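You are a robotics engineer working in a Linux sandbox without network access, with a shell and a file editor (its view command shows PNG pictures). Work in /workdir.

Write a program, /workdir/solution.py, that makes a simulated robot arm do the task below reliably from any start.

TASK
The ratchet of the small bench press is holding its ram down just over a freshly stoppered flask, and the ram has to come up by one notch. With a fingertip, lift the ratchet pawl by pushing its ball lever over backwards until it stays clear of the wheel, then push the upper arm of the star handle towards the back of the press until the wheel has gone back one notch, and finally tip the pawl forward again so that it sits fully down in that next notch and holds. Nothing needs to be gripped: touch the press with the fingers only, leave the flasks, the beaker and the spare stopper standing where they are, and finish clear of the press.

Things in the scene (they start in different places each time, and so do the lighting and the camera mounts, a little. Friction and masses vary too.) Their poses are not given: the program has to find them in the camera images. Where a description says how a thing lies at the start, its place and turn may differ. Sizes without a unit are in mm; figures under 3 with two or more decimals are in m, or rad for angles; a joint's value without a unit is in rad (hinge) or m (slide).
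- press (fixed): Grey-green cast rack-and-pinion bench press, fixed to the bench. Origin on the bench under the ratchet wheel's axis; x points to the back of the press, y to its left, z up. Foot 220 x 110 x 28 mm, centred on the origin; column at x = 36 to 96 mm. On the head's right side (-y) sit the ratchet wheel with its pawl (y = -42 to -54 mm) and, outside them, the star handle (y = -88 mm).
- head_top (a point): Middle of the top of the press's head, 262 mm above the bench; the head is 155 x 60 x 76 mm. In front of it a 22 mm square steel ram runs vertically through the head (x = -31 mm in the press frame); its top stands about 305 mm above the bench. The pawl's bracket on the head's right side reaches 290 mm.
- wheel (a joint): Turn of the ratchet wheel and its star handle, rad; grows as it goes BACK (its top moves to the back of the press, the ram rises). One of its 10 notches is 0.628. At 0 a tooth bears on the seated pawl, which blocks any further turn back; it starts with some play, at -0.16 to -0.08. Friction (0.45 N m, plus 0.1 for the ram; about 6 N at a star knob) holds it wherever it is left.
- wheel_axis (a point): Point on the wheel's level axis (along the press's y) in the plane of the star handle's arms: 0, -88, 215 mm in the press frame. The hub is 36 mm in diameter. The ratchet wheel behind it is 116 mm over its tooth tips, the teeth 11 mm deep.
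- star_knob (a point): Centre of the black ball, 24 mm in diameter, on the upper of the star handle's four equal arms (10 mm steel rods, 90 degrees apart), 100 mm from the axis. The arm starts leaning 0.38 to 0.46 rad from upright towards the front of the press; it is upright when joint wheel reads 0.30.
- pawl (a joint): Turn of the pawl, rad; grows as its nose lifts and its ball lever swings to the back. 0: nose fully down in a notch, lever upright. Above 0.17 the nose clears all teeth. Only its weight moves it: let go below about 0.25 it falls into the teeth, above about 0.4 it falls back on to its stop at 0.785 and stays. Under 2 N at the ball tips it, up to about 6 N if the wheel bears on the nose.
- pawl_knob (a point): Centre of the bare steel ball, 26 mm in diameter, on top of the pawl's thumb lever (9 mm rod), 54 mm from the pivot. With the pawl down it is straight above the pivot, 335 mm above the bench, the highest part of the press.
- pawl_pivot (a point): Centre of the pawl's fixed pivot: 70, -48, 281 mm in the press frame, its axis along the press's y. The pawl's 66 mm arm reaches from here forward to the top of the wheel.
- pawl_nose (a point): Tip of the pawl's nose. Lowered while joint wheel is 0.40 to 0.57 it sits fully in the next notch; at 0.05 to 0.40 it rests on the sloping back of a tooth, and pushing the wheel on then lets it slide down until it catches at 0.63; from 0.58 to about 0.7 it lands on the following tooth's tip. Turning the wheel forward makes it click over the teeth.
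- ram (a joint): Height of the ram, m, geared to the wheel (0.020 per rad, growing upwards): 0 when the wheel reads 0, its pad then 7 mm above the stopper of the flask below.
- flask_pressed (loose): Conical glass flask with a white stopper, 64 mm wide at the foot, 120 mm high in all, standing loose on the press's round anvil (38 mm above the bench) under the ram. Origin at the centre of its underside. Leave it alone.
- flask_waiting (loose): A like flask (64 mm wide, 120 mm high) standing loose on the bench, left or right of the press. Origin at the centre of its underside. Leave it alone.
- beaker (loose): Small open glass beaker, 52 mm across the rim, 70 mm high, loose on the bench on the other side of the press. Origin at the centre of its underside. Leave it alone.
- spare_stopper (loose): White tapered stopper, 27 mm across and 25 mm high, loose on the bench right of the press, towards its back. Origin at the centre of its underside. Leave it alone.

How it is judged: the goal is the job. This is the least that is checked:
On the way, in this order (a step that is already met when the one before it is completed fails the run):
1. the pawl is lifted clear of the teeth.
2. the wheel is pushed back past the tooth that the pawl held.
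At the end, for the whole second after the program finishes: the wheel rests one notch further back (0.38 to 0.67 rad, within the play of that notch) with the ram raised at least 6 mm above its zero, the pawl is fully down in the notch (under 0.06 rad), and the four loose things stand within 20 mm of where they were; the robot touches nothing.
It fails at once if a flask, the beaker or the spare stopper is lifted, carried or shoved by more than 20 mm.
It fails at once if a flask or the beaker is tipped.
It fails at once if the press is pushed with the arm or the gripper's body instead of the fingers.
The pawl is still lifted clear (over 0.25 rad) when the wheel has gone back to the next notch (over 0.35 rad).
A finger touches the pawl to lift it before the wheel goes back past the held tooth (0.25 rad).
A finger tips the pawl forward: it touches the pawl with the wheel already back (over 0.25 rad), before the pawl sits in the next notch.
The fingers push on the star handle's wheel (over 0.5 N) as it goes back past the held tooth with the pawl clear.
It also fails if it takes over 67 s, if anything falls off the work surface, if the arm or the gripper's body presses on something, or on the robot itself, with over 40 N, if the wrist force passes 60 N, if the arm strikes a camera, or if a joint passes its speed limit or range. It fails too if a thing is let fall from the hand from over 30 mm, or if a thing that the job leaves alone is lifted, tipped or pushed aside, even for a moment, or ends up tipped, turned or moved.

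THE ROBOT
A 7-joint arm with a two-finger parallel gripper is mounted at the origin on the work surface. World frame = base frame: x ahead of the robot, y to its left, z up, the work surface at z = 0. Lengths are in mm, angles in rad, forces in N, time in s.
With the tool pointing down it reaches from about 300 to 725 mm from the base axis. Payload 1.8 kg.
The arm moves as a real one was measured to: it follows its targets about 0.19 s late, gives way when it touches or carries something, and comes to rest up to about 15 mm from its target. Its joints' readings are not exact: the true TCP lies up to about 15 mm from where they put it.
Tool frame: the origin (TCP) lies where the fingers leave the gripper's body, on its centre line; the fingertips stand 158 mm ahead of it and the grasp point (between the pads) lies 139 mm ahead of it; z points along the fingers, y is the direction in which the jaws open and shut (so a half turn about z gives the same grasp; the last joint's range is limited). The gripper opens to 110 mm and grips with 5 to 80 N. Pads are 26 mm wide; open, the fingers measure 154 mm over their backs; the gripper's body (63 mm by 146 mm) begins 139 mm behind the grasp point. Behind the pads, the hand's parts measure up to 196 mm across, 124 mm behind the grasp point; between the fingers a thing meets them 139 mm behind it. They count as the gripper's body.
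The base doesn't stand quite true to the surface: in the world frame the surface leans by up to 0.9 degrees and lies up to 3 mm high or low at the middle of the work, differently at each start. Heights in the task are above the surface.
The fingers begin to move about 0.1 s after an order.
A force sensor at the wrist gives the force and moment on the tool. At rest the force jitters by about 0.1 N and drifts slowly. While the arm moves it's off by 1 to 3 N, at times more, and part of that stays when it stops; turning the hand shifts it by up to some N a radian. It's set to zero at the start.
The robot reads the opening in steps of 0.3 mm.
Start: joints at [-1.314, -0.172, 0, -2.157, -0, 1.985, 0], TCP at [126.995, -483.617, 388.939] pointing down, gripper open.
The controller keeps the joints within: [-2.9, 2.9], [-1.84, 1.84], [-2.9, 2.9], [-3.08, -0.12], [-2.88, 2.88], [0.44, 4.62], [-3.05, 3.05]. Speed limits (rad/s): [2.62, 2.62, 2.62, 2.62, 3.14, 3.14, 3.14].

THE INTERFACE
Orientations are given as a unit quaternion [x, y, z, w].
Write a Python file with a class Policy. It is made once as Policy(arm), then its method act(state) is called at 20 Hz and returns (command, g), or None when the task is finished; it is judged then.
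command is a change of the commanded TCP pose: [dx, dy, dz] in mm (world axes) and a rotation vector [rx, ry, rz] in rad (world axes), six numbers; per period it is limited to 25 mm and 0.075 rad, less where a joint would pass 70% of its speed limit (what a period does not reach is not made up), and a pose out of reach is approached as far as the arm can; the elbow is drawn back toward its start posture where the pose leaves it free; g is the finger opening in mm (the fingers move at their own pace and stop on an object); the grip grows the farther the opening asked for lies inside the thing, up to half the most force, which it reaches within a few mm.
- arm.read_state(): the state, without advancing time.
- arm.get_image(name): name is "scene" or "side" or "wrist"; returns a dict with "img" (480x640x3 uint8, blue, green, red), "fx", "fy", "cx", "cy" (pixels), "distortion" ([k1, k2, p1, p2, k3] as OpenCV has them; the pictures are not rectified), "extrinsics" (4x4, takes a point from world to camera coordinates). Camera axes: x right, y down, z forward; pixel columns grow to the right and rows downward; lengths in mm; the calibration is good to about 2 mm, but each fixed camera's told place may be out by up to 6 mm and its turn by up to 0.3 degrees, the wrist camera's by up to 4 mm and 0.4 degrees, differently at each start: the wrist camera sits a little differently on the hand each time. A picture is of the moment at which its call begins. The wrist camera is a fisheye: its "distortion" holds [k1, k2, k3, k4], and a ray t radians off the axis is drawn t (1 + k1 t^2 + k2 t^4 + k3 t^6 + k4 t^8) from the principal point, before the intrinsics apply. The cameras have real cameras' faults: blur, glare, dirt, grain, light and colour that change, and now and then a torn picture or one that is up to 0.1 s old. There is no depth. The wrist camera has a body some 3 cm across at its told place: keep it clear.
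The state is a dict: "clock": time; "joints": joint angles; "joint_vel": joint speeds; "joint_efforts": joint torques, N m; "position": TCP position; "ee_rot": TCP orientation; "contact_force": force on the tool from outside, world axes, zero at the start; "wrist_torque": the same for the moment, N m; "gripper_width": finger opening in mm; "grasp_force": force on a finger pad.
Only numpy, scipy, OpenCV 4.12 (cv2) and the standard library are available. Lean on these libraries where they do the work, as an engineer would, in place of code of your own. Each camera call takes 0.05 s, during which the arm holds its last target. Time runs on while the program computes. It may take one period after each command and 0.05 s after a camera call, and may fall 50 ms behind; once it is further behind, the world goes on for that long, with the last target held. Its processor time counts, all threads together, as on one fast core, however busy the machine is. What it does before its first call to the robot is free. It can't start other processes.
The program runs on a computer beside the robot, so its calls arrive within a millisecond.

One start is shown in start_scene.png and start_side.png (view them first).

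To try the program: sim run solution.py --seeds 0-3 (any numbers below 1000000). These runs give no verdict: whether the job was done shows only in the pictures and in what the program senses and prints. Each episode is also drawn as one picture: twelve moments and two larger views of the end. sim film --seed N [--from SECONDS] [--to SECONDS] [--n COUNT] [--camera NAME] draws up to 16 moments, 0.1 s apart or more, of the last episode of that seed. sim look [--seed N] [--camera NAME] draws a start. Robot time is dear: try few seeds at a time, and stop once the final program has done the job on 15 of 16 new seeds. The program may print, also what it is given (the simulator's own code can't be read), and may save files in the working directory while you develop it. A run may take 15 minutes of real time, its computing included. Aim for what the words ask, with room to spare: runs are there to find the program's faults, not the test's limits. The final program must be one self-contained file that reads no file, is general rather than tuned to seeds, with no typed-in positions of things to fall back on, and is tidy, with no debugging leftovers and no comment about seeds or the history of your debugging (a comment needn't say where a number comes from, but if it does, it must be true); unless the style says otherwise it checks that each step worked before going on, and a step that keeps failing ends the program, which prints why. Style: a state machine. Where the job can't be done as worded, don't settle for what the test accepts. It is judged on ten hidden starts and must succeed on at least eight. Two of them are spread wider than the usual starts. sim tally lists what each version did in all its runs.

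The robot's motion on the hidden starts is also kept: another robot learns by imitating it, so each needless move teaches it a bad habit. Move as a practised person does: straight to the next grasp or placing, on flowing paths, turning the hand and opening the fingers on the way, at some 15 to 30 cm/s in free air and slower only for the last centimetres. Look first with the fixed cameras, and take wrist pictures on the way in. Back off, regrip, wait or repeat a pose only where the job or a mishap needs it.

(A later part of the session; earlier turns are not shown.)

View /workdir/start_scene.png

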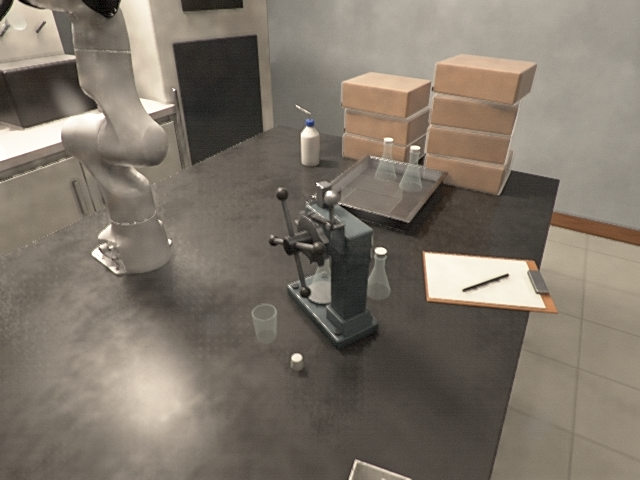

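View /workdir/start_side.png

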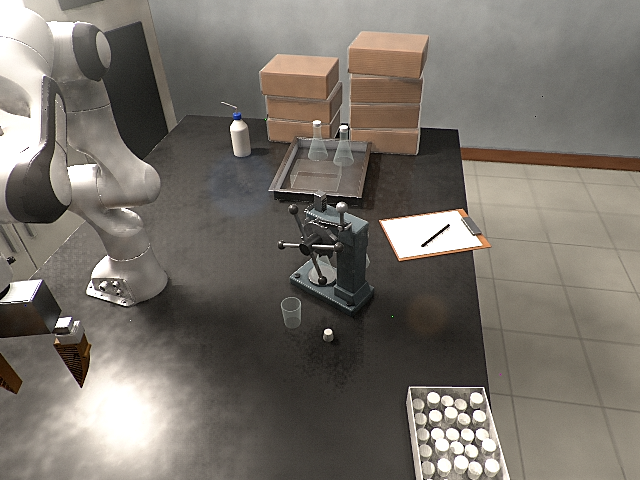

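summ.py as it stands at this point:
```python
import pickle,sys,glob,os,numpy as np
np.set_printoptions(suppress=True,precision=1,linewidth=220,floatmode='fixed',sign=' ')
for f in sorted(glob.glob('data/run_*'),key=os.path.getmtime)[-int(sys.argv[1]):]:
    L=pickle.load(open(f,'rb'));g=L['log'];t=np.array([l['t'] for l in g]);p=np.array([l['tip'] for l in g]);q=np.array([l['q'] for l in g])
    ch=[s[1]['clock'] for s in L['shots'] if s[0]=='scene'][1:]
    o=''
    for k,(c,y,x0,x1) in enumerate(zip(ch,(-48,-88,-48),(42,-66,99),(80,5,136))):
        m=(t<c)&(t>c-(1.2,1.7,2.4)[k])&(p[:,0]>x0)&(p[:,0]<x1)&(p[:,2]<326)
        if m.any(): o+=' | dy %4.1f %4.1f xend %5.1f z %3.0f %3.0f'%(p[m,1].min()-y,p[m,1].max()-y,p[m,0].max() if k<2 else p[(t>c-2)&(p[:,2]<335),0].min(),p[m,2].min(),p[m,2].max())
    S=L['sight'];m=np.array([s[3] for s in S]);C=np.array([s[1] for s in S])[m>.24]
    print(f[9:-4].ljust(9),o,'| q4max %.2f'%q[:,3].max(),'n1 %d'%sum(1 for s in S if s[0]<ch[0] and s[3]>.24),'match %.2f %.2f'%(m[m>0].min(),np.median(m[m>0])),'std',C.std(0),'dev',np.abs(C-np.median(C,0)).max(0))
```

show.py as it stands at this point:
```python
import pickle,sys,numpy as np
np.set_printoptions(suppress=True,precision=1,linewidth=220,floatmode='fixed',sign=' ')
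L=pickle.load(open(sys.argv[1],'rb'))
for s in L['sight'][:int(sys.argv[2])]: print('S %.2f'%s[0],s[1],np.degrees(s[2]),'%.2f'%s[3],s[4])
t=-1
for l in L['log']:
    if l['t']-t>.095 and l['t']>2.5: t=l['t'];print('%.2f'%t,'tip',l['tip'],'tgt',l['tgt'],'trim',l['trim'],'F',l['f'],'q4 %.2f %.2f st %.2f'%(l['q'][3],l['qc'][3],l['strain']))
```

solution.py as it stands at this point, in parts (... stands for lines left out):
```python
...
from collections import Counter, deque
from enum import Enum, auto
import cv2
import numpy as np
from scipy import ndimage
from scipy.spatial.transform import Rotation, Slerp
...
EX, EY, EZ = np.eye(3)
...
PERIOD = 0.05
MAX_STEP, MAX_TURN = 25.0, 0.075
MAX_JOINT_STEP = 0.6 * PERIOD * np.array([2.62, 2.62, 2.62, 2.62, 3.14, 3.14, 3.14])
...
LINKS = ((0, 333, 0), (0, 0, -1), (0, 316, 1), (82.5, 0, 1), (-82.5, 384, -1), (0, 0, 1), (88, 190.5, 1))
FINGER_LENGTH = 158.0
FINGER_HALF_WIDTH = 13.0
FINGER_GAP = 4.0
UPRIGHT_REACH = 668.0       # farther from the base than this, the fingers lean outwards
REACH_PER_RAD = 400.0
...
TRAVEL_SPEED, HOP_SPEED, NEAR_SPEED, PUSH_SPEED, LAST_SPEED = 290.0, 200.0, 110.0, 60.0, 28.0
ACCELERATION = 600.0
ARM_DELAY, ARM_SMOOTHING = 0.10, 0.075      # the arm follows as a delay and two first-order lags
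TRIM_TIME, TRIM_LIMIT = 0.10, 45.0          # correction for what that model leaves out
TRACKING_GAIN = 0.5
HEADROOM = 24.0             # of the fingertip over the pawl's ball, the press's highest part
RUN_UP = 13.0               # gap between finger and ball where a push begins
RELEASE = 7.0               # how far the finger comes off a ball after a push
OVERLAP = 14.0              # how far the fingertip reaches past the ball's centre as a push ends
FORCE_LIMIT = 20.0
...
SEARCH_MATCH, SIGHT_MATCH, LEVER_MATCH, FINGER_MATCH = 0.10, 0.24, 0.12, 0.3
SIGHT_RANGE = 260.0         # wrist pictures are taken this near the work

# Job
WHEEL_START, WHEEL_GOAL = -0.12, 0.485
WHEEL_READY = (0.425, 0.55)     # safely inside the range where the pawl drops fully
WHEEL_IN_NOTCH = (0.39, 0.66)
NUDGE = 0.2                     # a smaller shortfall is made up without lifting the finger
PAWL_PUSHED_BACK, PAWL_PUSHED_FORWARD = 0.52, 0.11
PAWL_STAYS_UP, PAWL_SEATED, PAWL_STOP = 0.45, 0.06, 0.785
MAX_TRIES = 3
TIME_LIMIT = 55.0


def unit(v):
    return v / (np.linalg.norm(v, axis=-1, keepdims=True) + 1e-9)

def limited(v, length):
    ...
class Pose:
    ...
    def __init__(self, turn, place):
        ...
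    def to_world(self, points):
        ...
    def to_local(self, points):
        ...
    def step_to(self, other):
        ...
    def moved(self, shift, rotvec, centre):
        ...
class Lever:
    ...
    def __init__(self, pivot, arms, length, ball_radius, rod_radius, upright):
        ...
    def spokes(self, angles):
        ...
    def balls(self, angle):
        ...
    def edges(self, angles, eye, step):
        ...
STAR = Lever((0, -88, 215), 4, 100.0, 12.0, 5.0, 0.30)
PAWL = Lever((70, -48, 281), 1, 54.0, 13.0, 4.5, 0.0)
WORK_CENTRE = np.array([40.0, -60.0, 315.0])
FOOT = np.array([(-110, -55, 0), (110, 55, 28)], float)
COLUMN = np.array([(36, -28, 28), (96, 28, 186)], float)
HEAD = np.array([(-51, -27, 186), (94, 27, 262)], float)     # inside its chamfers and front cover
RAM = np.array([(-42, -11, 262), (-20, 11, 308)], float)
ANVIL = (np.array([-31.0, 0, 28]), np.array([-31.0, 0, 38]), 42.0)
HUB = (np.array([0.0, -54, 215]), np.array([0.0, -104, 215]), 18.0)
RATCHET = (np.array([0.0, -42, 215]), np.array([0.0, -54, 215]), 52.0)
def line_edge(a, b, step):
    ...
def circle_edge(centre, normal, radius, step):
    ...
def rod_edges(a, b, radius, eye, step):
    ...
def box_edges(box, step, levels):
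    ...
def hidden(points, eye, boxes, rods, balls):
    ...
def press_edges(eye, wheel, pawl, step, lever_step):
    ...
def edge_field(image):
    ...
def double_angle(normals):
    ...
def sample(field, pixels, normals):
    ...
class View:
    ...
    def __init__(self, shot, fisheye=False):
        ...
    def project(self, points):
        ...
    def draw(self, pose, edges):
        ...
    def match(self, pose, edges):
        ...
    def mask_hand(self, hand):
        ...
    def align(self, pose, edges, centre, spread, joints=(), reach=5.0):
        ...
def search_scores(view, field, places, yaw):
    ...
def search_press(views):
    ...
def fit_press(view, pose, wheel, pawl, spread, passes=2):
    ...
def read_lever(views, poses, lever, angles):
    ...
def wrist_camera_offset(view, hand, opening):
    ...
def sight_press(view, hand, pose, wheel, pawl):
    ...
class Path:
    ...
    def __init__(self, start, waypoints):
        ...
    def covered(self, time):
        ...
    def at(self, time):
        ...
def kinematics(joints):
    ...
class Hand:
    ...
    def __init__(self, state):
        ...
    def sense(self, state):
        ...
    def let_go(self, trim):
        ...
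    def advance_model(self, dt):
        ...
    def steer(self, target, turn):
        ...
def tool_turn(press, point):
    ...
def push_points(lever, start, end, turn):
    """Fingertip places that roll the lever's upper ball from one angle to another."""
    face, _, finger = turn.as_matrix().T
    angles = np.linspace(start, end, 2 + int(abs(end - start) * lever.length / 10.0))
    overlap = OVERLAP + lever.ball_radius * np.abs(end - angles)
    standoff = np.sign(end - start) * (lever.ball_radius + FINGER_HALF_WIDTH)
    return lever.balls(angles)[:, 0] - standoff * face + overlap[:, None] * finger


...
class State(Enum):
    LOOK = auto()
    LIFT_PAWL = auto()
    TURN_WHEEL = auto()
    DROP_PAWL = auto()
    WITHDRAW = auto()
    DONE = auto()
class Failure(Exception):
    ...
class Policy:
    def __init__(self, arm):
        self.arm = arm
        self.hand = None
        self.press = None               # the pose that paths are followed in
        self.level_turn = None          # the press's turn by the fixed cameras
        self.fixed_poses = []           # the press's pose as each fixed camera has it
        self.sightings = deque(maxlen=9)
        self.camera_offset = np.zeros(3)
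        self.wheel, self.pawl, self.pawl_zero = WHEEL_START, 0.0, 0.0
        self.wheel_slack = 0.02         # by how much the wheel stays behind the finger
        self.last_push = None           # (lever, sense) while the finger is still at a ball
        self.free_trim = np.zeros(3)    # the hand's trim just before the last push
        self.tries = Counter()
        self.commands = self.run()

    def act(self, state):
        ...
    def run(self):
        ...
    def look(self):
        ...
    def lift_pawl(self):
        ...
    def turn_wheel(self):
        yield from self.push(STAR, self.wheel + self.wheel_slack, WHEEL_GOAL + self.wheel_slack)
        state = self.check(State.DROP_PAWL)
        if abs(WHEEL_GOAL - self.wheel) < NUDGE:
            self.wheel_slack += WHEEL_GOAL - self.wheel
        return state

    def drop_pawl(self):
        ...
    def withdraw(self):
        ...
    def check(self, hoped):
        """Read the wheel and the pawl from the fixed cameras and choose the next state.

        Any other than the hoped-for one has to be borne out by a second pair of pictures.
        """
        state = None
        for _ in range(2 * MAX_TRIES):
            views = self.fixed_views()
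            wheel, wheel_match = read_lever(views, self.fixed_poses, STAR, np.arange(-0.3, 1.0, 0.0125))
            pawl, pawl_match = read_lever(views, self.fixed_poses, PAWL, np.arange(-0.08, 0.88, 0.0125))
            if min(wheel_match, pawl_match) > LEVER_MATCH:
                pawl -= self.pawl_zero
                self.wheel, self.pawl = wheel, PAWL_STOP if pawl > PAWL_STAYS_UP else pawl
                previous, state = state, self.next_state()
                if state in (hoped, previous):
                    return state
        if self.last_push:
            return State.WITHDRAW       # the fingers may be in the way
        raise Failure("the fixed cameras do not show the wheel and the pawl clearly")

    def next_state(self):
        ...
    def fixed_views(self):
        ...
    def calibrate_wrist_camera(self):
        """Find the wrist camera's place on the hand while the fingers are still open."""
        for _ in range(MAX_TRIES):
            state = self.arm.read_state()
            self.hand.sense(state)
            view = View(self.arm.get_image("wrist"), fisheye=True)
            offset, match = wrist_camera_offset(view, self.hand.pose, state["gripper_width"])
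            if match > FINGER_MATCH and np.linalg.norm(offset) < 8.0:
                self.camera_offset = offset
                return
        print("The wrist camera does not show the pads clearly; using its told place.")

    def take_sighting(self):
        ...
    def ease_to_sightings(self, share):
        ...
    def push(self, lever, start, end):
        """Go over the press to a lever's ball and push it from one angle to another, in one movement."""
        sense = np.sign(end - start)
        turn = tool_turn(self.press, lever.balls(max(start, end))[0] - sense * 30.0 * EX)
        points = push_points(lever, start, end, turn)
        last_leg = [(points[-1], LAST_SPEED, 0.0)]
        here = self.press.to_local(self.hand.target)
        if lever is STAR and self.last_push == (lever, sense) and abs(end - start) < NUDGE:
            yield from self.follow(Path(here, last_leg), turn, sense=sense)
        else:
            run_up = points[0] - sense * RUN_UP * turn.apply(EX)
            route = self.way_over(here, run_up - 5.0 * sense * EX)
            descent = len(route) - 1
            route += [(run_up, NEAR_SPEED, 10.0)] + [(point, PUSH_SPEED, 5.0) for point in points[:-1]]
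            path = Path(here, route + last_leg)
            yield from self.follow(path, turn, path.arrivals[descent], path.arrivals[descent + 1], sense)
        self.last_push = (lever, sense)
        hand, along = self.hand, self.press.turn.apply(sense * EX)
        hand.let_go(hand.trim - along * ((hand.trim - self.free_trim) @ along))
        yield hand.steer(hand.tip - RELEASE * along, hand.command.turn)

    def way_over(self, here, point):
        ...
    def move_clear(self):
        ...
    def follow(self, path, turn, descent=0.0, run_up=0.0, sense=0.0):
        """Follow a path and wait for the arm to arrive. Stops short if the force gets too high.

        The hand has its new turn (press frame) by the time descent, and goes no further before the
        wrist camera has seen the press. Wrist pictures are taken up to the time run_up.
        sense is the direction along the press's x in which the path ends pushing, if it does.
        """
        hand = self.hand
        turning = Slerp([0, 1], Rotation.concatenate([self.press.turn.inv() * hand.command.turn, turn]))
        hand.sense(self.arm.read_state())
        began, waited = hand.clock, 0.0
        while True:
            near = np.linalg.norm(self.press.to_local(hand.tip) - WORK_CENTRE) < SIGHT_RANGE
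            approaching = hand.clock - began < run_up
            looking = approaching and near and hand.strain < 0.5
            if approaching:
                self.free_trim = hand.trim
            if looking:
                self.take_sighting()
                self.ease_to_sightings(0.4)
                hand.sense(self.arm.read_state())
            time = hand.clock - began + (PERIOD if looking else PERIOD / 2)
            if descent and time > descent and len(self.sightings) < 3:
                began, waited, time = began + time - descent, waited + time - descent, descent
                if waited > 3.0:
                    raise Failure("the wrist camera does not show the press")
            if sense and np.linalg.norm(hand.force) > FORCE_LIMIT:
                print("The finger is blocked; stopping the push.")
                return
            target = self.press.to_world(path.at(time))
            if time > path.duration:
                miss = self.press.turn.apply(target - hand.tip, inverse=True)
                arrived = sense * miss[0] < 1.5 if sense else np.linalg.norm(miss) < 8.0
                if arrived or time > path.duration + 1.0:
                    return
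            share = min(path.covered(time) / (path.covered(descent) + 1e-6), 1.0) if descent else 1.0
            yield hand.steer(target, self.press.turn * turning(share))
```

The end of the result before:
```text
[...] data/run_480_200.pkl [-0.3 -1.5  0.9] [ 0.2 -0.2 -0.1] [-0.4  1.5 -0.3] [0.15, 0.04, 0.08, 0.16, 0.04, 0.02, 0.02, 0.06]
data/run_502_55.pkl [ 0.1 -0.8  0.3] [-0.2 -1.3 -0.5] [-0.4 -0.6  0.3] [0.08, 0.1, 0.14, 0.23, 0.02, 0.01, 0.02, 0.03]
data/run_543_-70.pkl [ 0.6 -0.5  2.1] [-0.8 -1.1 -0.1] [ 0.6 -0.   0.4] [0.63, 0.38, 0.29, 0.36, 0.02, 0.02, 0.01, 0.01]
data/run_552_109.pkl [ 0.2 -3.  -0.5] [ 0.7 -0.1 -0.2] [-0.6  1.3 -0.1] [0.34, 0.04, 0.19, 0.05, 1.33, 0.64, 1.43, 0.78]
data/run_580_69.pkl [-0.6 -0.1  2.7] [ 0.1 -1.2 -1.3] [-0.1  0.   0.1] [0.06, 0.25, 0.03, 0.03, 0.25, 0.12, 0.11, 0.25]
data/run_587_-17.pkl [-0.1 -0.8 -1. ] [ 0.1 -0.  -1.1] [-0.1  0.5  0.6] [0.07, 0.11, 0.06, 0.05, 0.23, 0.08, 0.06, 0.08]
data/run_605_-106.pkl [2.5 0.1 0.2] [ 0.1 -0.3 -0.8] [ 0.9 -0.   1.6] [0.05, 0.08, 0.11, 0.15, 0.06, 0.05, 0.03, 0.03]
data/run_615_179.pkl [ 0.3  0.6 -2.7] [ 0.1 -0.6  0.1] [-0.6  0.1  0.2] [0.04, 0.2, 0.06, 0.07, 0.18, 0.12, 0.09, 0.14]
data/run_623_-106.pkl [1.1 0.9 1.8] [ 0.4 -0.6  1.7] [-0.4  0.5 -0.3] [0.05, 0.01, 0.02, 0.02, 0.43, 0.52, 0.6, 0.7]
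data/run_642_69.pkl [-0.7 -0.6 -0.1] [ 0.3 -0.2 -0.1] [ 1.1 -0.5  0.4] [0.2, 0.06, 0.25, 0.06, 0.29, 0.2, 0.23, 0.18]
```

```bash
cd /workdir; cat > fa.py <<'E'

_P=Policy
class Policy(_P):
    n=Counter()
    def push(s,lever,a,b):
        k=(lever is STAR,b>a);s.n[k]+=1
        if s.n[k]==1: b={(False,True):.13,(True,True):.36,(False,False):.6}.get(k,b)
        print('\n push',k,round(a,2),round(b,2),end=' ')
        yield from super().push(lever,a,b)
E
cat > fb.py <<'E'

_P=Policy
class Policy(_P):
    n=Counter()
    def push(s,lever,a,b):
        k=(lever is STAR,b>a);s.n[k]+=1
        if s.n[k]==1: b={(True,True):.64}.get(k,b)
        print('\n push',k,round(a,2),round(b,2),end=' ')
        yield from super().push(lever,a,b)
E
cat solution.py dev_tail.py fa.py > faultA.py; cat solution.py dev_tail.py fb.py > faultB.py; (cat solution.py dev_tail.py; echo "UPRIGHT_REACH=590.") > lean.py
F='drawn\|printed'; sim run faultA.py --seeds 6 | grep -v "$F"; sim run faultB.py --seeds 9 | grep -v "$F"; sim run lean.py --seeds 10 | grep -v "$F"; python3 summ.py 1; sim film --seed 10 --from 3.5 --to 12.5 --n 16 --camera scene
```

```text
seed 6: ran (22.9 s, 0.4 s of it while the program computed)
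  peaks (forces smoothed over 0.04 s; joint_speed as a share of its limit): {'wrist_N': 7.56, 'joint_speed': 0.38}
    P-0.02(0.53) 
     push (False, True) 0.0 0.13 | t4.3 W-0.09(0.39) P0.19(0.39) | t4.4 W-0.09(0.40) P0.19(0.43) | t5.3 W-0.09(0.39) P-0.02(0.50) | t5.4 W-0.09(0.40) P-0.02(0.51) 
     push (False, np.True_) 0.0 0.6 | t7.3 W-0.09(0.38) P0.81(0.26) 
     push (True, np.True_) -0.07 0.36 | t10.4 W0.38(0.35) P0.81(0.29) | t10.5 W0.38(0.35) P0.81(0.29) 
     push (True, np.True_) 0.5 0.61 | t12.1 W0.60(0.29) P0.81(0.31) | t12.2 W0.60(0.29) P0.81(0.31) 
     push (True, np.False_) 0.61 0.5 | t15.3 W0.53(0.30) P0.79(0.29) 
     push (False, False) 0.79 0.6 | t18.3 W0.53(0.35) P0.79(0.31) | t18.4 W0.53(0.34) P0.79(0.30) 
     push (False, False) 0.79 0.05 | t21.4 W0.53(0.34) P-0.02(0.48) Done: wheel at 0.53 rad, pawl at 0.00 rad.
    data/run_587_-17.pkl yaw -22.0 r 595.0 cam [ 1.53 -1.35  3.35] {'LOOK': 1, 'LIFT_PAWL': 2, 'WITHDRAW': 3, 'TURN_WHEEL': 3, 'DROP_PAWL': 2} t 21.3667
1 run
seed 9: ran (19.94 s, 0.54 s of it while the program computed)
  peaks (forces smoothed over 0.04 s; joint_speed as a share of its limit): {'wrist_N': 8.1, 'joint_speed': 0.28}
    P0.00(0.45) 
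     push (False, True) 0.0 0.52 | t5.2 W-0.11(0.35) P0.64(0.23) 
     push (True, np.True_) -0.09 0.64 | t9.0 W0.60(0.34) P0.78(0.35) | t9.1 W0.60(0.34) P0.79(0.36) 
     push (True, np.False_) 0.5 0.39 | t11.6 W0.39(0.38) P0.81(0.27) | t11.7 W0.38(0.39) P0.79(0.25) 
     push (True, np.True_) 0.39 0.5 | t14.4 W0.46(0.34) P0.78(0.43) 
     push (False, False) 0.79 0.11 | t18.5 W0.46(0.36) P0.01(0.42) Done: wheel at 0.46 rad, pawl at 0.01 rad.
    data/run_580_69.pkl yaw 45.0 r 602.0 cam [-0.45 -1.66  0.27] {'LOOK': 1, 'LIFT_PAWL': 1, 'TURN_WHEEL': 3, 'DROP_PAWL': 1, 'WITHDRAW': 1} t 18.4583
1 run
seed 10: ran (17.65 s, 0.5 s of it while the program computed)
  peaks (forces smoothed over 0.04 s; joint_speed as a share of its limit): {'wrist_N': 15.74, 'joint_speed': 0.21}
    P0.00(0.43) | t4.9 W-0.12(0.42) P0.79(0.26) | t8.4 W0.46(0.41) P0.79(0.25) | t13.3 W0.46(0.40) P0.79(0.25) | t13.4 W0.46(0.40) P0.79(0.24) | t16.3 W0.46(0.40) P-0.01(0.40) Done: wheel at 0.46 rad, pawl at -0.01 rad.
    data/run_623_-106.pkl yaw 4.0 r 642.0 cam [ 2.    2.58 -1.76] {'LOOK': 1, 'LIFT_PAWL': 1, 'TURN_WHEEL': 1, 'DROP_PAWL': 2, 'WITHDRAW': 2} t 16.25
1 run
623_-106   | dy -2.7  0.9 xend  75.9 z 304 312 | dy -0.4  1.0 xend  -3.1 z 285 297 | q4max -1.49 n1 11 match 0.34 0.43 std [ 1.0  0.6  2.5] dev [ 2.6  1.2  5.3]
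picture: /workdir/pics/part_0_10.png
```

View /workdir/pics/part_0_10.png

```bash
cd /workdir; python3 show.py data/run_623* 0 | awk '($1>3.9&&$1<5.4)||($1>9.8)'
```

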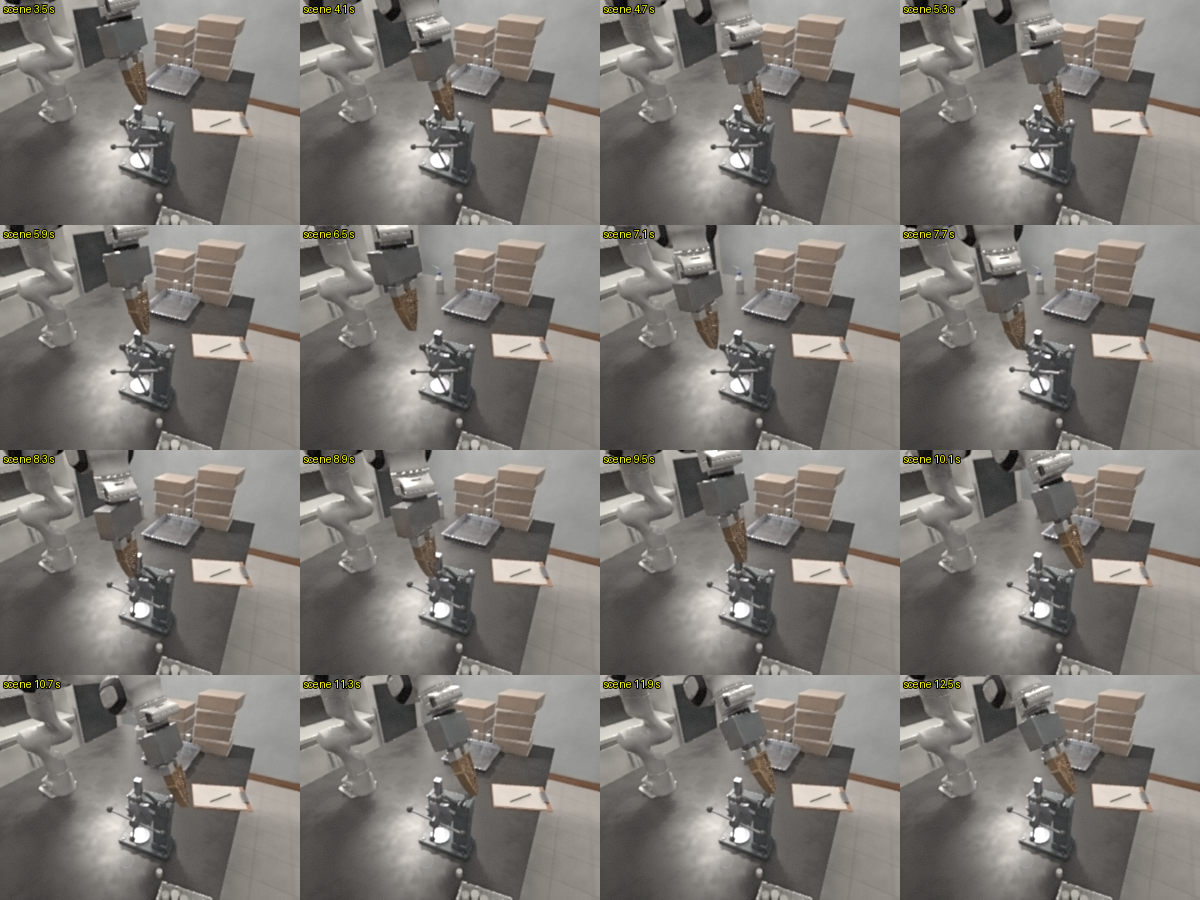

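```text
3.95 tip [ 41.0 -53.2 322.5] tgt [ 43.5 -50.0 305.8] trim [ 2.0 -4.7  6.2] F [ 1.3 -0.9  0.1] q4 -1.65 -1.69 st 0.11
4.05 tip [ 40.7 -52.9 314.2] tgt [ 49.6 -50.0 307.4] trim [ 1.2 -3.6  6.0] F [ 0.8 -0.8 -1.1] q4 -1.67 -1.66 st 0.18
4.15 tip [ 41.0 -51.0 309.8] tgt [ 55.4 -49.9 308.6] trim [ 1.3 -3.3  5.7] F [ 0.1 -0.7 -0.8] q4 -1.67 -1.63 st 0.22
4.25 tip [ 42.8 -48.6 309.1] tgt [ 61.4 -49.7 309.1] trim [ 2.5 -3.8  5.1] F [ 0.0 -0.5 -0.2] q4 -1.67 -1.59 st 0.26
4.35 tip [ 46.2 -47.2 309.9] tgt [ 67.4 -49.6 308.8] trim [ 4.6 -4.8  4.3] F [-0.3 -0.4 -0.4] q4 -1.66 -1.55 st 0.23
4.45 tip [ 52.7 -47.5 311.3] tgt [ 72.6 -49.5 307.9] trim [ 6.1 -5.6  3.2] F [-1.0 -1.1  0.0] q4 -1.64 -1.53 st 0.13
4.55 tip [ 60.9 -48.9 311.3] tgt [ 75.1 -49.4 307.4] trim [ 6.9 -5.8  2.1] F [-0.3 -1.0  0.8] q4 -1.62 -1.52 st 0.04
4.65 tip [ 68.7 -50.1 309.0] tgt [ 75.8 -49.4 307.2] trim [ 6.9 -5.6  2.0] F [ 0.1 -1.7  0.6] q4 -1.59 -1.53 st 0.04
4.75 tip [ 74.2 -50.6 305.5] tgt [ 75.8 -49.4 307.2] trim [ 6.3 -5.3  3.0] F [ 0.7 -1.0 -0.5] q4 -1.57 -1.53 st 0.06
4.95 tip [ 77.6 -51.4 303.2] tgt [ 68.9 -50.7 304.6] trim [ 2.9 -4.7  3.8] F [ 0.9 -0.4  0.4] q4 -1.56 -1.58 st 0.06
5.05 tip [ 77.0 -53.2 302.8] tgt [ 68.9 -50.7 310.9] trim [ 1.0 -3.4  4.0] F [ 0.1 -1.0 -0.2] q4 -1.56 -1.58 st 0.16
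5.15 tip [ 76.5 -55.0 303.0] tgt [ 68.9 -50.7 322.9] trim [-1.4 -1.6  4.3] F [-0.2 -1.1 -0.8] q4 -1.56 -1.56 st 0.25
5.25 tip [ 76.3 -55.7 305.8] tgt [ 68.1 -50.9 338.5] trim [-4.3  0.3  4.7] F [ 0.6 -1.1 -0.7] q4 -1.56 -1.53 st 0.33
5.35 tip [ 74.1 -54.7 312.2] tgt [ 63.4 -52.1 348.9] trim [-5.7  1.5  5.6] F [ 1.1 -1.3 -1.6] q4 -1.56 -1.52 st 0.26
9.90 tip [108.3 -58.1 349.6] tgt [151.2 -51.4 352.8] trim [ 1.4 -5.7  6.2] F [ 1.0 -0.2 -0.7] q4 -1.56 -1.45 st 0.26
10.00 tip [123.5 -56.0 353.3] tgt [155.6 -50.2 345.4] trim [ 2.7 -5.9  6.5] F [-0.5 -0.1 -0.8] q4 -1.55 -1.44 st 0.22
10.10 tip [133.7 -54.1 355.0] tgt [155.4 -49.9 333.7] trim [ 5.3 -6.0  6.4] F [-0.3 -0.9  0.5] q4 -1.53 -1.45 st 0.28
10.20 tip [141.9 -52.6 352.9] tgt [154.0 -49.9 323.0] trim [ 7.5 -5.9  5.6] F [ 0.3 -0.7  1.1] q4 -1.50 -1.48 st 0.25
10.30 tip [148.9 -51.6 344.7] tgt [151.5 -49.9 317.2] trim [ 8.3 -5.7  5.3] F [ 0.4 -0.7  1.6] q4 -1.49 -1.51 st 0.25
10.40 tip [155.0 -51.4 332.7] tgt [145.3 -50.1 312.9] trim [ 7.6 -5.2  5.7] F [ 2.2 -0.9 -0.0] q4 -1.49 -1.56 st 0.34
10.50 tip [158.6 -51.7 321.1] tgt [139.6 -50.1 313.3] trim [ 5.2 -4.5  6.7] F [ 1.8 -1.8 -1.1] q4 -1.50 -1.60 st 0.25
10.60 tip [157.8 -52.4 313.2] tgt [135.2 -50.0 317.3] trim [ 1.7 -3.5  8.4] F [ 1.3 -1.3 -1.4] q4 -1.52 -1.63 st 0.20
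10.70 tip [154.1 -53.3 311.0] tgt [130.6 -49.8 321.1] trim [-2.4 -2.2  9.7] F [ 0.7 -0.9 -1.5] q4 -1.54 -1.66 st 0.22
10.80 tip [148.0 -53.7 315.2] tgt [125.7 -49.7 324.6] trim [-5.5 -0.8  9.7] F [ 0.8 -1.1  0.0] q4 -1.56 -1.69 st 0.20
10.90 tip [140.6 -53.5 323.1] tgt [120.5 -49.5 327.7] trim [-7.5  0.4  7.4] F [ 0.5 -0.6 -0.1] q4 -1.59 -1.72 st 0.20
11.00 tip [132.1 -52.4 330.2] tgt [115.2 -49.4 330.4] trim [-8.3  1.3  4.2] F [ 1.8  0.0 -0.6] q4 -1.62 -1.75 st 0.14
11.10 tip [125.6 -52.2 335.9] tgt [110.1 -49.2 332.4] trim [-9.0  2.3  0.3] F [ 2.0 -1.5  2.7] q4 -1.65 -1.77 st 0.17
11.20 tip [120.8 -52.5 339.0] tgt [107.4 -49.2 333.5] trim [-9.9  3.6 -3.6] F [ 2.8 -1.4  3.4] q4 -1.67 -1.79 st 0.15
11.30 tip [117.8 -52.3 340.7] tgt [105.6 -49.1 334.1] trim [-11.6   4.6  -7.1] F [ 3.6 -2.3  4.4] q4 -1.70 -1.82 st 0.14
11.40 tip [115.7 -52.3 341.7] tgt [105.4 -49.1 334.2] trim [-13.8   5.7 -10.4] F [ 4.1 -2.0  5.9] q4 -1.72 -1.83 st 0.11
11.50 tip [114.0 -52.1 342.4] tgt [105.4 -49.1 334.2] trim [-16.2   6.8 -13.7] F [ 4.5 -2.6  7.0] q4 -1.74 -1.85 st 0.11
11.60 tip [112.6 -52.0 343.0] tgt [105.4 -49.1 334.2] trim [-18.4   7.8 -17.1] F [ 5.1 -2.6  8.0] q4 -1.76 -1.87 st 0.10
11.70 tip [111.4 -51.9 343.5] tgt [105.4 -49.1 334.2] trim [-20.3   8.8 -20.5] F [ 5.1 -2.9  8.9] q4 -1.77 -1.88 st 0.09
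11.80 tip [110.6 -51.8 343.7] tgt [105.4 -49.1 334.2] trim [-22.0   9.8 -24.0] F [ 5.6 -2.9  9.9] q4 -1.79 -1.90 st 0.09
11.90 tip [110.2 -51.6 343.8] tgt [105.4 -49.1 334.2] trim [-23.8  10.7 -27.4] F [ 5.7 -3.3 10.8] q4 -1.80 -1.91 st 0.09
12.00 tip [110.2 -51.5 343.7] tgt [105.4 -49.1 334.2] trim [-25.5  11.5 -30.8] F [ 6.4 -3.7 11.7] q4 -1.81 -1.92 st 0.09
12.10 tip [110.4 -51.4 343.5] tgt [105.4 -49.1 334.2] trim [-27.1  12.2 -33.8] F [ 7.0 -3.8 12.6] q4 -1.83 -1.94 st 0.07
12.20 tip [110.7 -51.3 343.2] tgt [105.4 -49.1 334.2] trim [-26.7  12.0 -34.2] F [ 7.5 -4.1 13.6] q4 -1.84 -1.94 st 0.01
12.30 tip [110.9 -51.2 343.2] tgt [105.4 -49.1 334.2] trim [-26.5  11.7 -34.5] F [ 7.6 -4.1 13.6] q4 -1.85 -1.93 st 0.01
12.40 tip [110.9 -51.2 343.2] tgt [117.9 -51.2 343.6] trim [  5.4  11.7 -34.5] F [ 7.6 -3.9 13.9] q4 -1.85 -1.78 st 1.54
12.50 tip [111.7 -50.9 343.8] tgt [117.9 -51.2 347.9] trim [  3.8  11.7 -35.1] F [ 4.2 -4.7 10.7] q4 -1.85 -1.73 st 0.10
12.60 tip [116.3 -50.6 342.1] tgt [117.9 -51.2 358.4] trim [ -0.6  11.7 -35.5] F [ 3.7 -4.4  7.1] q4 -1.82 -1.73 st 0.30
12.70 tip [123.2 -50.1 338.0] tgt [117.9 -51.2 373.6] trim [ -3.7  11.2 -31.6] F [ 6.0 -4.7  4.6] q4 -1.77 -1.70 st 0.42
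12.80 tip [126.2 -49.5 336.4] tgt [117.9 -51.2 384.6] trim [ -6.7  10.5 -24.3] F [ 5.4 -3.0  2.0] q4 -1.75 -1.66 st 0.36
12.90 tip [122.3 -47.6 340.7] tgt [117.9 -51.2 389.4] trim [ -7.6   9.0 -15.2] F [ 2.1 -0.7 -0.3] q4 -1.72 -1.63 st 0.26
13.00 tip [116.7 -45.3 350.1] tgt [117.9 -51.2 390.0] trim [-6.1  6.6 -6.5] F [ 1.3 -0.5 -1.1] q4 -1.69 -1.59 st 0.22
13.10 tip [113.6 -45.1 364.6] tgt [117.9 -51.2 390.0] trim [-4.3  4.6 -1.8] F [ 0.2 -0.6  0.1] q4 -1.66 -1.56 st 0.14
13.20 tip [112.5 -46.9 378.5] tgt [117.9 -51.2 390.0] trim [-2.5  3.7 -0.9] F [ 0.2 -0.4  1.0] q4 -1.63 -1.55 st 0.08
13.55 tip [113.5 -51.5 390.0] tgt [120.2 -51.1 388.1] trim [ 3.9  3.0  0.4] F [ 0.8 -0.8  0.4] q4 -1.60 -1.51 st 0.06
13.65 tip [114.5 -51.3 387.7] tgt [127.1 -50.9 382.3] trim [ 3.7  2.8  2.0] F [-0.1 -1.1 -0.2] q4 -1.58 -1.49 st 0.15
13.75 tip [117.6 -50.6 386.2] tgt [138.7 -50.6 372.7] trim [ 3.9  2.4  2.9] F [ 0.1 -0.5  0.3] q4 -1.57 -1.46 st 0.27
13.85 tip [122.7 -49.7 384.3] tgt [150.3 -50.2 361.4] trim [ 4.1  1.8  3.3] F [ 0.3 -1.4 -0.0] q4 -1.56 -1.44 st 0.32
13.95 tip [129.2 -48.8 379.6] tgt [155.8 -50.0 348.6] trim [ 5.0  1.0  3.4] F [-0.5 -0.3  0.5] q4 -1.54 -1.44 st 0.30
14.05 tip [136.5 -48.0 370.3] tgt [156.0 -50.0 335.1] trim [ 6.8 -0.0  4.1] F [-0.2 -0.5  0.4] q4 -1.52 -1.45 st 0.26
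14.15 tip [143.7 -47.7 356.8] tgt [154.6 -50.0 324.2] trim [ 8.5 -1.0  6.0] F [ 0.5 -1.0  0.2] q4 -1.50 -1.47 st 0.16
14.25 tip [150.6 -48.5 341.9] tgt [151.6 -50.0 316.1] trim [ 8.8 -1.5  8.3] F [ 1.4 -1.1 -0.7] q4 -1.49 -1.50 st 0.20
14.35 tip [155.4 -50.0 329.2] tgt [146.7 -50.2 312.7] trim [ 8.2 -1.4 10.4] F [ 0.8 -0.4 -0.8] q4 -1.49 -1.54 st 0.32
14.45 tip [158.0 -51.9 321.9] tgt [141.0 -50.2 312.1] trim [ 6.3 -0.7 11.3] F [ 1.0 -1.3 -0.9] q4 -1.49 -1.59 st 0.33
14.55 tip [157.8 -53.1 319.1] tgt [136.3 -50.1 315.8] trim [  3.1   0.5  10.6] F [ 0.7 -1.0 -0.3] q4 -1.50 -1.62 st 0.22
14.65 tip [155.0 -53.5 318.2] tgt [131.8 -50.0 319.7] trim [-1.0  1.7  9.4] F [ 1.0 -0.7 -0.5] q4 -1.52 -1.66 st 0.22
14.75 tip [149.2 -52.8 318.9] tgt [127.0 -49.8 323.2] trim [-4.3  2.6  8.2] F [ 0.7 -0.6 -0.4] q4 -1.55 -1.69 st 0.19
14.85 tip [141.5 -51.8 321.5] tgt [121.9 -49.7 326.4] trim [-6.2  3.1  6.8] F [ 0.9 -0.5 -0.7] q4 -1.58 -1.72 st 0.16
14.95 tip [134.1 -51.0 325.9] tgt [116.5 -49.5 329.2] trim [-7.2  3.5  4.8] F [ 2.4 -1.0  0.8] q4 -1.62 -1.74 st 0.16
15.05 tip [128.1 -51.0 331.5] tgt [111.0 -49.3 331.5] trim [-8.5  4.1  1.6] F [ 2.6 -1.1  1.9] q4 -1.64 -1.77 st 0.19
15.15 tip [122.6 -51.2 335.6] tgt [106.8 -49.2 333.0] trim [-9.6  4.8 -1.9] F [ 3.1 -1.7  2.8] q4 -1.67 -1.79 st 0.14
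15.25 tip [115.8 -50.2 335.8] tgt [104.1 -49.2 333.8] trim [-9.9  5.0 -4.0] F [ 0.3 -0.2  1.0] q4 -1.70 -1.81 st 0.06
15.35 tip [107.3 -48.5 330.6] tgt [102.3 -49.1 334.4] trim [-8.3  4.5 -2.8] F [ 0.1 -0.6  0.2] q4 -1.73 -1.79 st 0.15
15.45 tip [103.2 -47.9 327.4] tgt [110.2 -47.9 327.4] trim [ 8.5  4.2 -1.4] F [ 2.3 -0.7  1.4] q4 -1.75 -1.71 st 1.00
15.55 tip [103.0 -47.7 328.8] tgt [110.2 -47.9 329.1] trim [ 8.6  4.1 -2.1] F [ 0.6 -0.8  0.4] q4 -1.75 -1.71 st 0.02
15.65 tip [104.8 -46.8 327.6] tgt [110.2 -47.9 336.6] trim [ 9.2  3.6 -2.1] F [ 0.5 -0.8  0.6] q4 -1.75 -1.68 st 0.21
15.75 tip [107.8 -45.5 324.9] tgt [110.2 -47.9 350.1] trim [ 9.4  2.5 -0.1] F [ 0.3 -1.1 -0.4] q4 -1.74 -1.64 st 0.39
15.85 tip [112.0 -45.7 327.2] tgt [110.2 -47.9 368.0] trim [ 8.2  1.7  2.3] F [ 1.5 -0.7 -1.8] q4 -1.73 -1.60 st 0.41
15.95 tip [114.7 -47.1 337.8] tgt [110.2 -47.9 381.2] trim [ 6.2  1.6  4.0] F [ 1.2 -0.6 -1.5] q4 -1.70 -1.57 st 0.26
16.05 tip [116.0 -48.5 355.8] tgt [110.2 -47.9 388.4] trim [ 4.1  1.8  4.1] F [ 1.6 -1.0  0.7] q4 -1.65 -1.57 st 0.09
16.15 tip [116.3 -49.4 374.6] tgt [110.2 -47.9 390.0] trim [ 1.7  2.4  2.3] F [ 2.1 -1.5  1.4] q4 -1.61 -1.59 st 0.11
16.25 tip [114.9 -49.5 387.4] tgt [110.2 -47.9 390.0] trim [ 0.7  2.7  1.2] F [ 1.1 -1.0  2.0] q4 -1.59 -1.59 st 0.10
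```

```bash
cd /workdir; python3 - <<'E'
exec(open('ed.py').read())
rep('''    """Fingertip places that roll the lever's upper ball from one angle to another."""
''','''    """Fingertip places that roll the lever's upper ball from one angle to another.

    Forward pushes go uphill, so the finger rises faster than the ball rolls: friction then
    helps the lever over instead of locking it.
    """
''')
rep("overlap = OVERLAP + lever.ball_radius * np.abs(end - angles)","overlap = OVERLAP + (1.0 if end > start else 2.4) * lever.ball_radius * np.abs(end - angles)")
rep('''        yield from self.push(STAR, self.wheel + self.wheel_slack, WHEEL_GOAL + self.wheel_slack)
''','''        extra = self.wheel_bias + np.sign(WHEEL_GOAL - self.wheel) * FINGER_GIVE
        yield from self.push(STAR, self.wheel + self.wheel_bias, WHEEL_GOAL + extra)
''')
rep("self.wheel_slack += WHEEL","self.wheel_bias += WHEEL")
rep("        self.wheel_slack = 0.02         # by how much the wheel stays behind the finger\n","        self.wheel_bias = 0.0           # by how much earlier pushes left the wheel short\n")
rep("NUDGE = 0.2 ","FINGER_GIVE = 0.02              # by how much the wheel stays behind the loaded finger\nNUDGE = 0.2 ")
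rep("            yield from self.follow(Path(here, last_leg)","            arrived = yield from self.follow(Path(here, last_leg)")
rep("            yield from self.follow(path, turn, path.arr","            arrived = yield from self.follow(path, turn, path.arr")
rep("        hand.let_go(hand.trim - along * ((hand.trim - self.free_trim) @ along))\n","        load = hand.trim - self.free_trim\n        hand.let_go(hand.trim - (along * (load @ along) if arrived else load))\n")
rep('''push.")
                return
''','''push.")
                return False
''')
rep('''path.duration + 1.0:
                    return
''','''path.duration + 1.0:
                    return arrived
''')
rep("Follow a path and wait for the arm to arrive. Stops short if the force gets too high.","Follow a path and return whether the arm got to its end. Stops short if the force gets too high.")
rep("MAX_TRIES = 3","MAX_TRIES = 4")
rep("range(2 * MAX_TRIES)","range(MAX_TRIES)")
save()
E
(cat solution.py dev_tail.py; echo "UPRIGHT_REACH=590.") > lean.py
F='drawn\|printed'; sim run lean.py --seeds 10 | grep -v "$F";  python3 show.py data/run_623* 0 | awk '($1>10.2)'; sim run lean.py --seeds 9 | grep -v "$F"; python3 show.py data/run_580* 0 | awk '($1>10.8)'
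```

```text
seed 10: ran (13.74 s, 0.34 s of it while the program computed)
  peaks (forces smoothed over 0.04 s; joint_speed as a share of its limit): {'wrist_N': 7.31, 'joint_speed': 0.21}
    P0.00(0.43) | t4.7 W-0.12(0.42) P0.79(0.27) | t8.3 W0.46(0.40) P0.79(0.25) | t12.4 W0.48(0.39) P-0.01(0.40) Done: wheel at 0.48 rad, pawl at -0.01 rad.
    data/run_623_-106.pkl yaw 4.0 r 642.0 cam [ 1.97  2.57 -1.78] {'LOOK': 1, 'LIFT_PAWL': 1, 'TURN_WHEEL': 1, 'DROP_PAWL': 1, 'WITHDRAW': 1} t 12.3417
1 run
10.29 tip [160.5 -52.4 329.2] tgt [155.6 -51.5 304.8] trim [ 8.1 -5.6  6.3] F [ 0.4 -0.6  0.6] q4 -1.46 -1.52 st 0.33
10.39 tip [165.1 -53.1 316.5] tgt [149.4 -51.7 301.7] trim [ 5.9 -4.9  7.5] F [ 2.5 -1.1 -0.7] q4 -1.47 -1.57 st 0.32
10.49 tip [165.5 -53.8 307.2] tgt [144.2 -51.5 303.6] trim [ 2.8 -3.9  8.9] F [ 1.4 -1.4 -0.8] q4 -1.49 -1.61 st 0.20
10.59 tip [163.2 -54.7 302.6] tgt [140.2 -51.3 308.1] trim [-1.3 -2.7 10.0] F [ 1.1 -0.8 -1.2] q4 -1.51 -1.63 st 0.21
10.69 tip [157.9 -55.0 303.2] tgt [136.0 -51.0 312.3] trim [-4.9 -1.3 10.2] F [ 0.4 -1.2 -1.3] q4 -1.54 -1.66 st 0.19
10.79 tip [150.7 -54.7 308.7] tgt [131.6 -50.7 316.4] trim [-7.0 -0.2  8.9] F [ 0.4 -0.9  0.3] q4 -1.56 -1.69 st 0.16
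10.89 tip [142.8 -53.7 316.0] tgt [127.0 -50.4 320.3] trim [-8.0  0.6  6.2] F [ 0.2 -0.6 -0.0] q4 -1.59 -1.71 st 0.12
10.99 tip [135.6 -52.7 322.3] tgt [122.2 -50.1 323.8] trim [-8.3  1.2  2.9] F [ 2.0 -0.9  0.8] q4 -1.62 -1.73 st 0.12
11.09 tip [130.5 -52.4 326.8] tgt [117.3 -49.8 327.3] trim [-8.7  2.0 -0.7] F [ 2.0 -1.2  2.6] q4 -1.64 -1.75 st 0.15
11.19 tip [127.2 -52.5 329.6] tgt [112.4 -49.5 330.3] trim [-9.5  3.0 -3.7] F [ 3.2 -1.5  2.8] q4 -1.66 -1.78 st 0.17
11.29 tip [123.5 -52.0 330.5] tgt [109.8 -49.4 331.7] trim [-10.7   3.7  -5.6] F [ 2.5 -1.4  2.0] q4 -1.68 -1.80 st 0.11
11.39 tip [116.0 -50.6 326.7] tgt [107.3 -49.2 333.1] trim [-10.2   3.8  -4.6] F [ 0.6 -0.6  0.4] q4 -1.71 -1.79 st 0.14
11.49 tip [108.3 -49.3 322.1] tgt [105.6 -49.1 334.1] trim [-8.3  3.7 -1.1] F [ 0.5 -0.6 -0.9] q4 -1.74 -1.77 st 0.10
11.59 tip [105.7 -48.9 323.4] tgt [112.9 -49.0 322.0] trim [ 8.0  3.7 -1.8] F [ 1.4 -1.0 -0.1] q4 -1.75 -1.71 st 0.11
11.69 tip [106.4 -48.3 326.3] tgt [112.9 -49.0 326.3] trim [ 8.1  3.4 -4.1] F [-0.3 -1.0  1.0] q4 -1.74 -1.71 st 0.07
11.79 tip [108.0 -46.1 322.4] tgt [112.9 -49.0 336.7] trim [ 9.0  2.0 -3.5] F [ 0.5 -0.2  0.3] q4 -1.74 -1.67 st 0.34
11.89 tip [110.2 -44.9 317.7] tgt [112.9 -49.0 353.2] trim [ 9.6  0.3 -0.2] F [ 0.1 -0.4 -1.5] q4 -1.73 -1.61 st 0.47
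11.99 tip [114.8 -46.7 322.2] tgt [112.9 -49.0 371.2] trim [ 8.3 -0.4  3.1] F [ 1.0 -1.1 -2.2] q4 -1.72 -1.57 st 0.40
12.09 tip [117.6 -50.0 337.6] tgt [112.9 -49.0 383.2] trim [ 6.3  0.3  4.8] F [ 0.4 -0.8 -1.3] q4 -1.68 -1.55 st 0.23
12.19 tip [119.1 -52.7 359.5] tgt [112.9 -49.0 389.1] trim [ 4.1  1.8  3.9] F [ 1.9 -2.2  0.8] q4 -1.62 -1.56 st 0.10
12.29 tip [119.0 -53.1 379.2] tgt [112.9 -49.0 390.0] trim [ 1.8  3.2  1.2] F [ 0.4 -2.6  1.2] q4 -1.58 -1.57 st 0.12
seed 9: ran (14.45 s, 0.45 s of it while the program computed)
  peaks (forces smoothed over 0.04 s; joint_speed as a share of its limit): {'wrist_N': 7.65, 'joint_speed': 0.23}
    P0.00(0.45) | t5.2 W-0.11(0.35) P0.77(0.20) | t8.8 W0.45(0.36) P0.78(0.44) | t13.1 W0.46(0.37) P0.01(0.43) Done: wheel at 0.46 rad, pawl at 0.01 rad.
    data/run_580_69.pkl yaw 45.0 r 602.0 cam [-0.48 -1.64  0.16] {'LOOK': 1, 'LIFT_PAWL': 1, 'TURN_WHEEL': 1, 'DROP_PAWL': 1, 'WITHDRAW': 1} t 13.05
1 run
10.90 tip [161.3 -60.3 301.2] tgt [142.7 -54.4 296.1] trim [ 0.1 -4.5  8.0] F [ 0.4  0.6 -0.8] q4 -1.54 -1.65 st 0.20
11.00 tip [158.4 -60.4 295.7] tgt [138.6 -54.0 300.3] trim [-2.5 -2.2  9.6] F [ 0.6  1.2 -1.0] q4 -1.57 -1.67 st 0.19
11.10 tip [152.6 -60.3 295.7] tgt [134.8 -53.5 304.9] trim [-4.6  0.0 10.0] F [ 0.7  2.0 -0.4] q4 -1.59 -1.69 st 0.17
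11.20 tip [145.8 -59.7 301.1] tgt [130.7 -53.0 309.2] trim [-5.7  2.0  8.8] F [-0.1  0.7 -0.9] q4 -1.61 -1.71 st 0.13
11.30 tip [139.4 -58.3 308.9] tgt [126.4 -52.5 313.5] trim [-6.2  3.6  6.0] F [ 0.2  0.9  0.2] q4 -1.63 -1.73 st 0.10
11.40 tip [133.5 -56.0 315.0] tgt [121.9 -52.0 317.4] trim [-6.3  4.6  2.7] F [ 0.2  0.9  0.5] q4 -1.65 -1.74 st 0.09
11.50 tip [127.8 -53.6 317.6] tgt [117.3 -51.5 321.1] trim [-5.6  4.8  0.3] F [-0.2  1.2  1.0] q4 -1.67 -1.75 st 0.07
11.60 tip [122.1 -51.9 317.5] tgt [112.4 -51.0 324.6] trim [-4.5  4.6 -0.4] F [-1.0  1.7  0.4] q4 -1.69 -1.75 st 0.13
11.70 tip [117.0 -51.4 316.6] tgt [109.3 -50.7 326.6] trim [-3.1  4.5  0.5] F [-0.6  1.8 -0.9] q4 -1.71 -1.75 st 0.10
11.80 tip [113.3 -52.2 317.7] tgt [106.9 -50.4 328.1] trim [-2.1  5.0  1.8] F [-0.0  2.2 -0.7] q4 -1.71 -1.75 st 0.09
11.90 tip [111.7 -53.4 321.6] tgt [105.2 -50.3 329.2] trim [-2.1  6.0  2.6] F [-0.5  1.4 -0.3] q4 -1.72 -1.76 st 0.08
12.00 tip [111.0 -53.7 326.5] tgt [104.9 -50.2 329.4] trim [-2.8  7.2  2.5] F [ 0.0  1.0  0.8] q4 -1.72 -1.77 st 0.09
12.10 tip [109.7 -52.6 329.9] tgt [104.9 -50.2 329.4] trim [-3.9  7.9  1.9] F [-0.0  1.9  0.1] q4 -1.72 -1.78 st 0.04
12.20 tip [107.3 -50.5 330.5] tgt [104.9 -50.2 329.4] trim [-4.4  7.9  1.5] F [-0.3  1.5  0.1] q4 -1.73 -1.78 st 0.03
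12.30 tip [104.8 -48.7 329.2] tgt [113.0 -49.5 330.4] trim [ 5.3  7.6  1.8] F [-0.1  1.6  0.1] q4 -1.74 -1.71 st 0.11
12.40 tip [104.8 -47.4 328.2] tgt [113.0 -49.5 334.7] trim [ 6.4  6.7  2.7] F [-0.4  1.1 -0.2] q4 -1.75 -1.69 st 0.16
12.50 tip [109.2 -44.3 329.0] tgt [113.0 -49.5 345.2] trim [ 6.6  4.4  3.1] F [-0.2  1.8 -0.8] q4 -1.74 -1.65 st 0.26
12.60 tip [114.3 -42.9 332.6] tgt [113.0 -49.5 361.6] trim [ 5.3  1.7  3.1] F [ 0.6  2.2 -1.4] q4 -1.73 -1.61 st 0.36
12.70 tip [115.9 -44.6 340.2] tgt [113.0 -49.5 377.1] trim [ 4.2  0.0  3.1] F [ 0.5  1.9 -1.3] q4 -1.70 -1.57 st 0.28
12.80 tip [114.1 -48.6 353.0] tgt [113.0 -49.5 386.5] trim [ 4.1 -0.0  2.8] F [-0.4  2.0 -1.2] q4 -1.67 -1.55 st 0.15
12.90 tip [111.8 -52.4 368.9] tgt [113.0 -49.5 389.9] trim [ 4.7  1.1  1.6] F [-1.0  1.2  0.7] q4 -1.63 -1.54 st 0.07
13.00 tip [111.4 -53.4 382.5] tgt [113.0 -49.5 390.0] trim [ 5.0  2.3 -0.4] F [-0.3  1.1  1.4] q4 -1.60 -1.55 st 0.07
```

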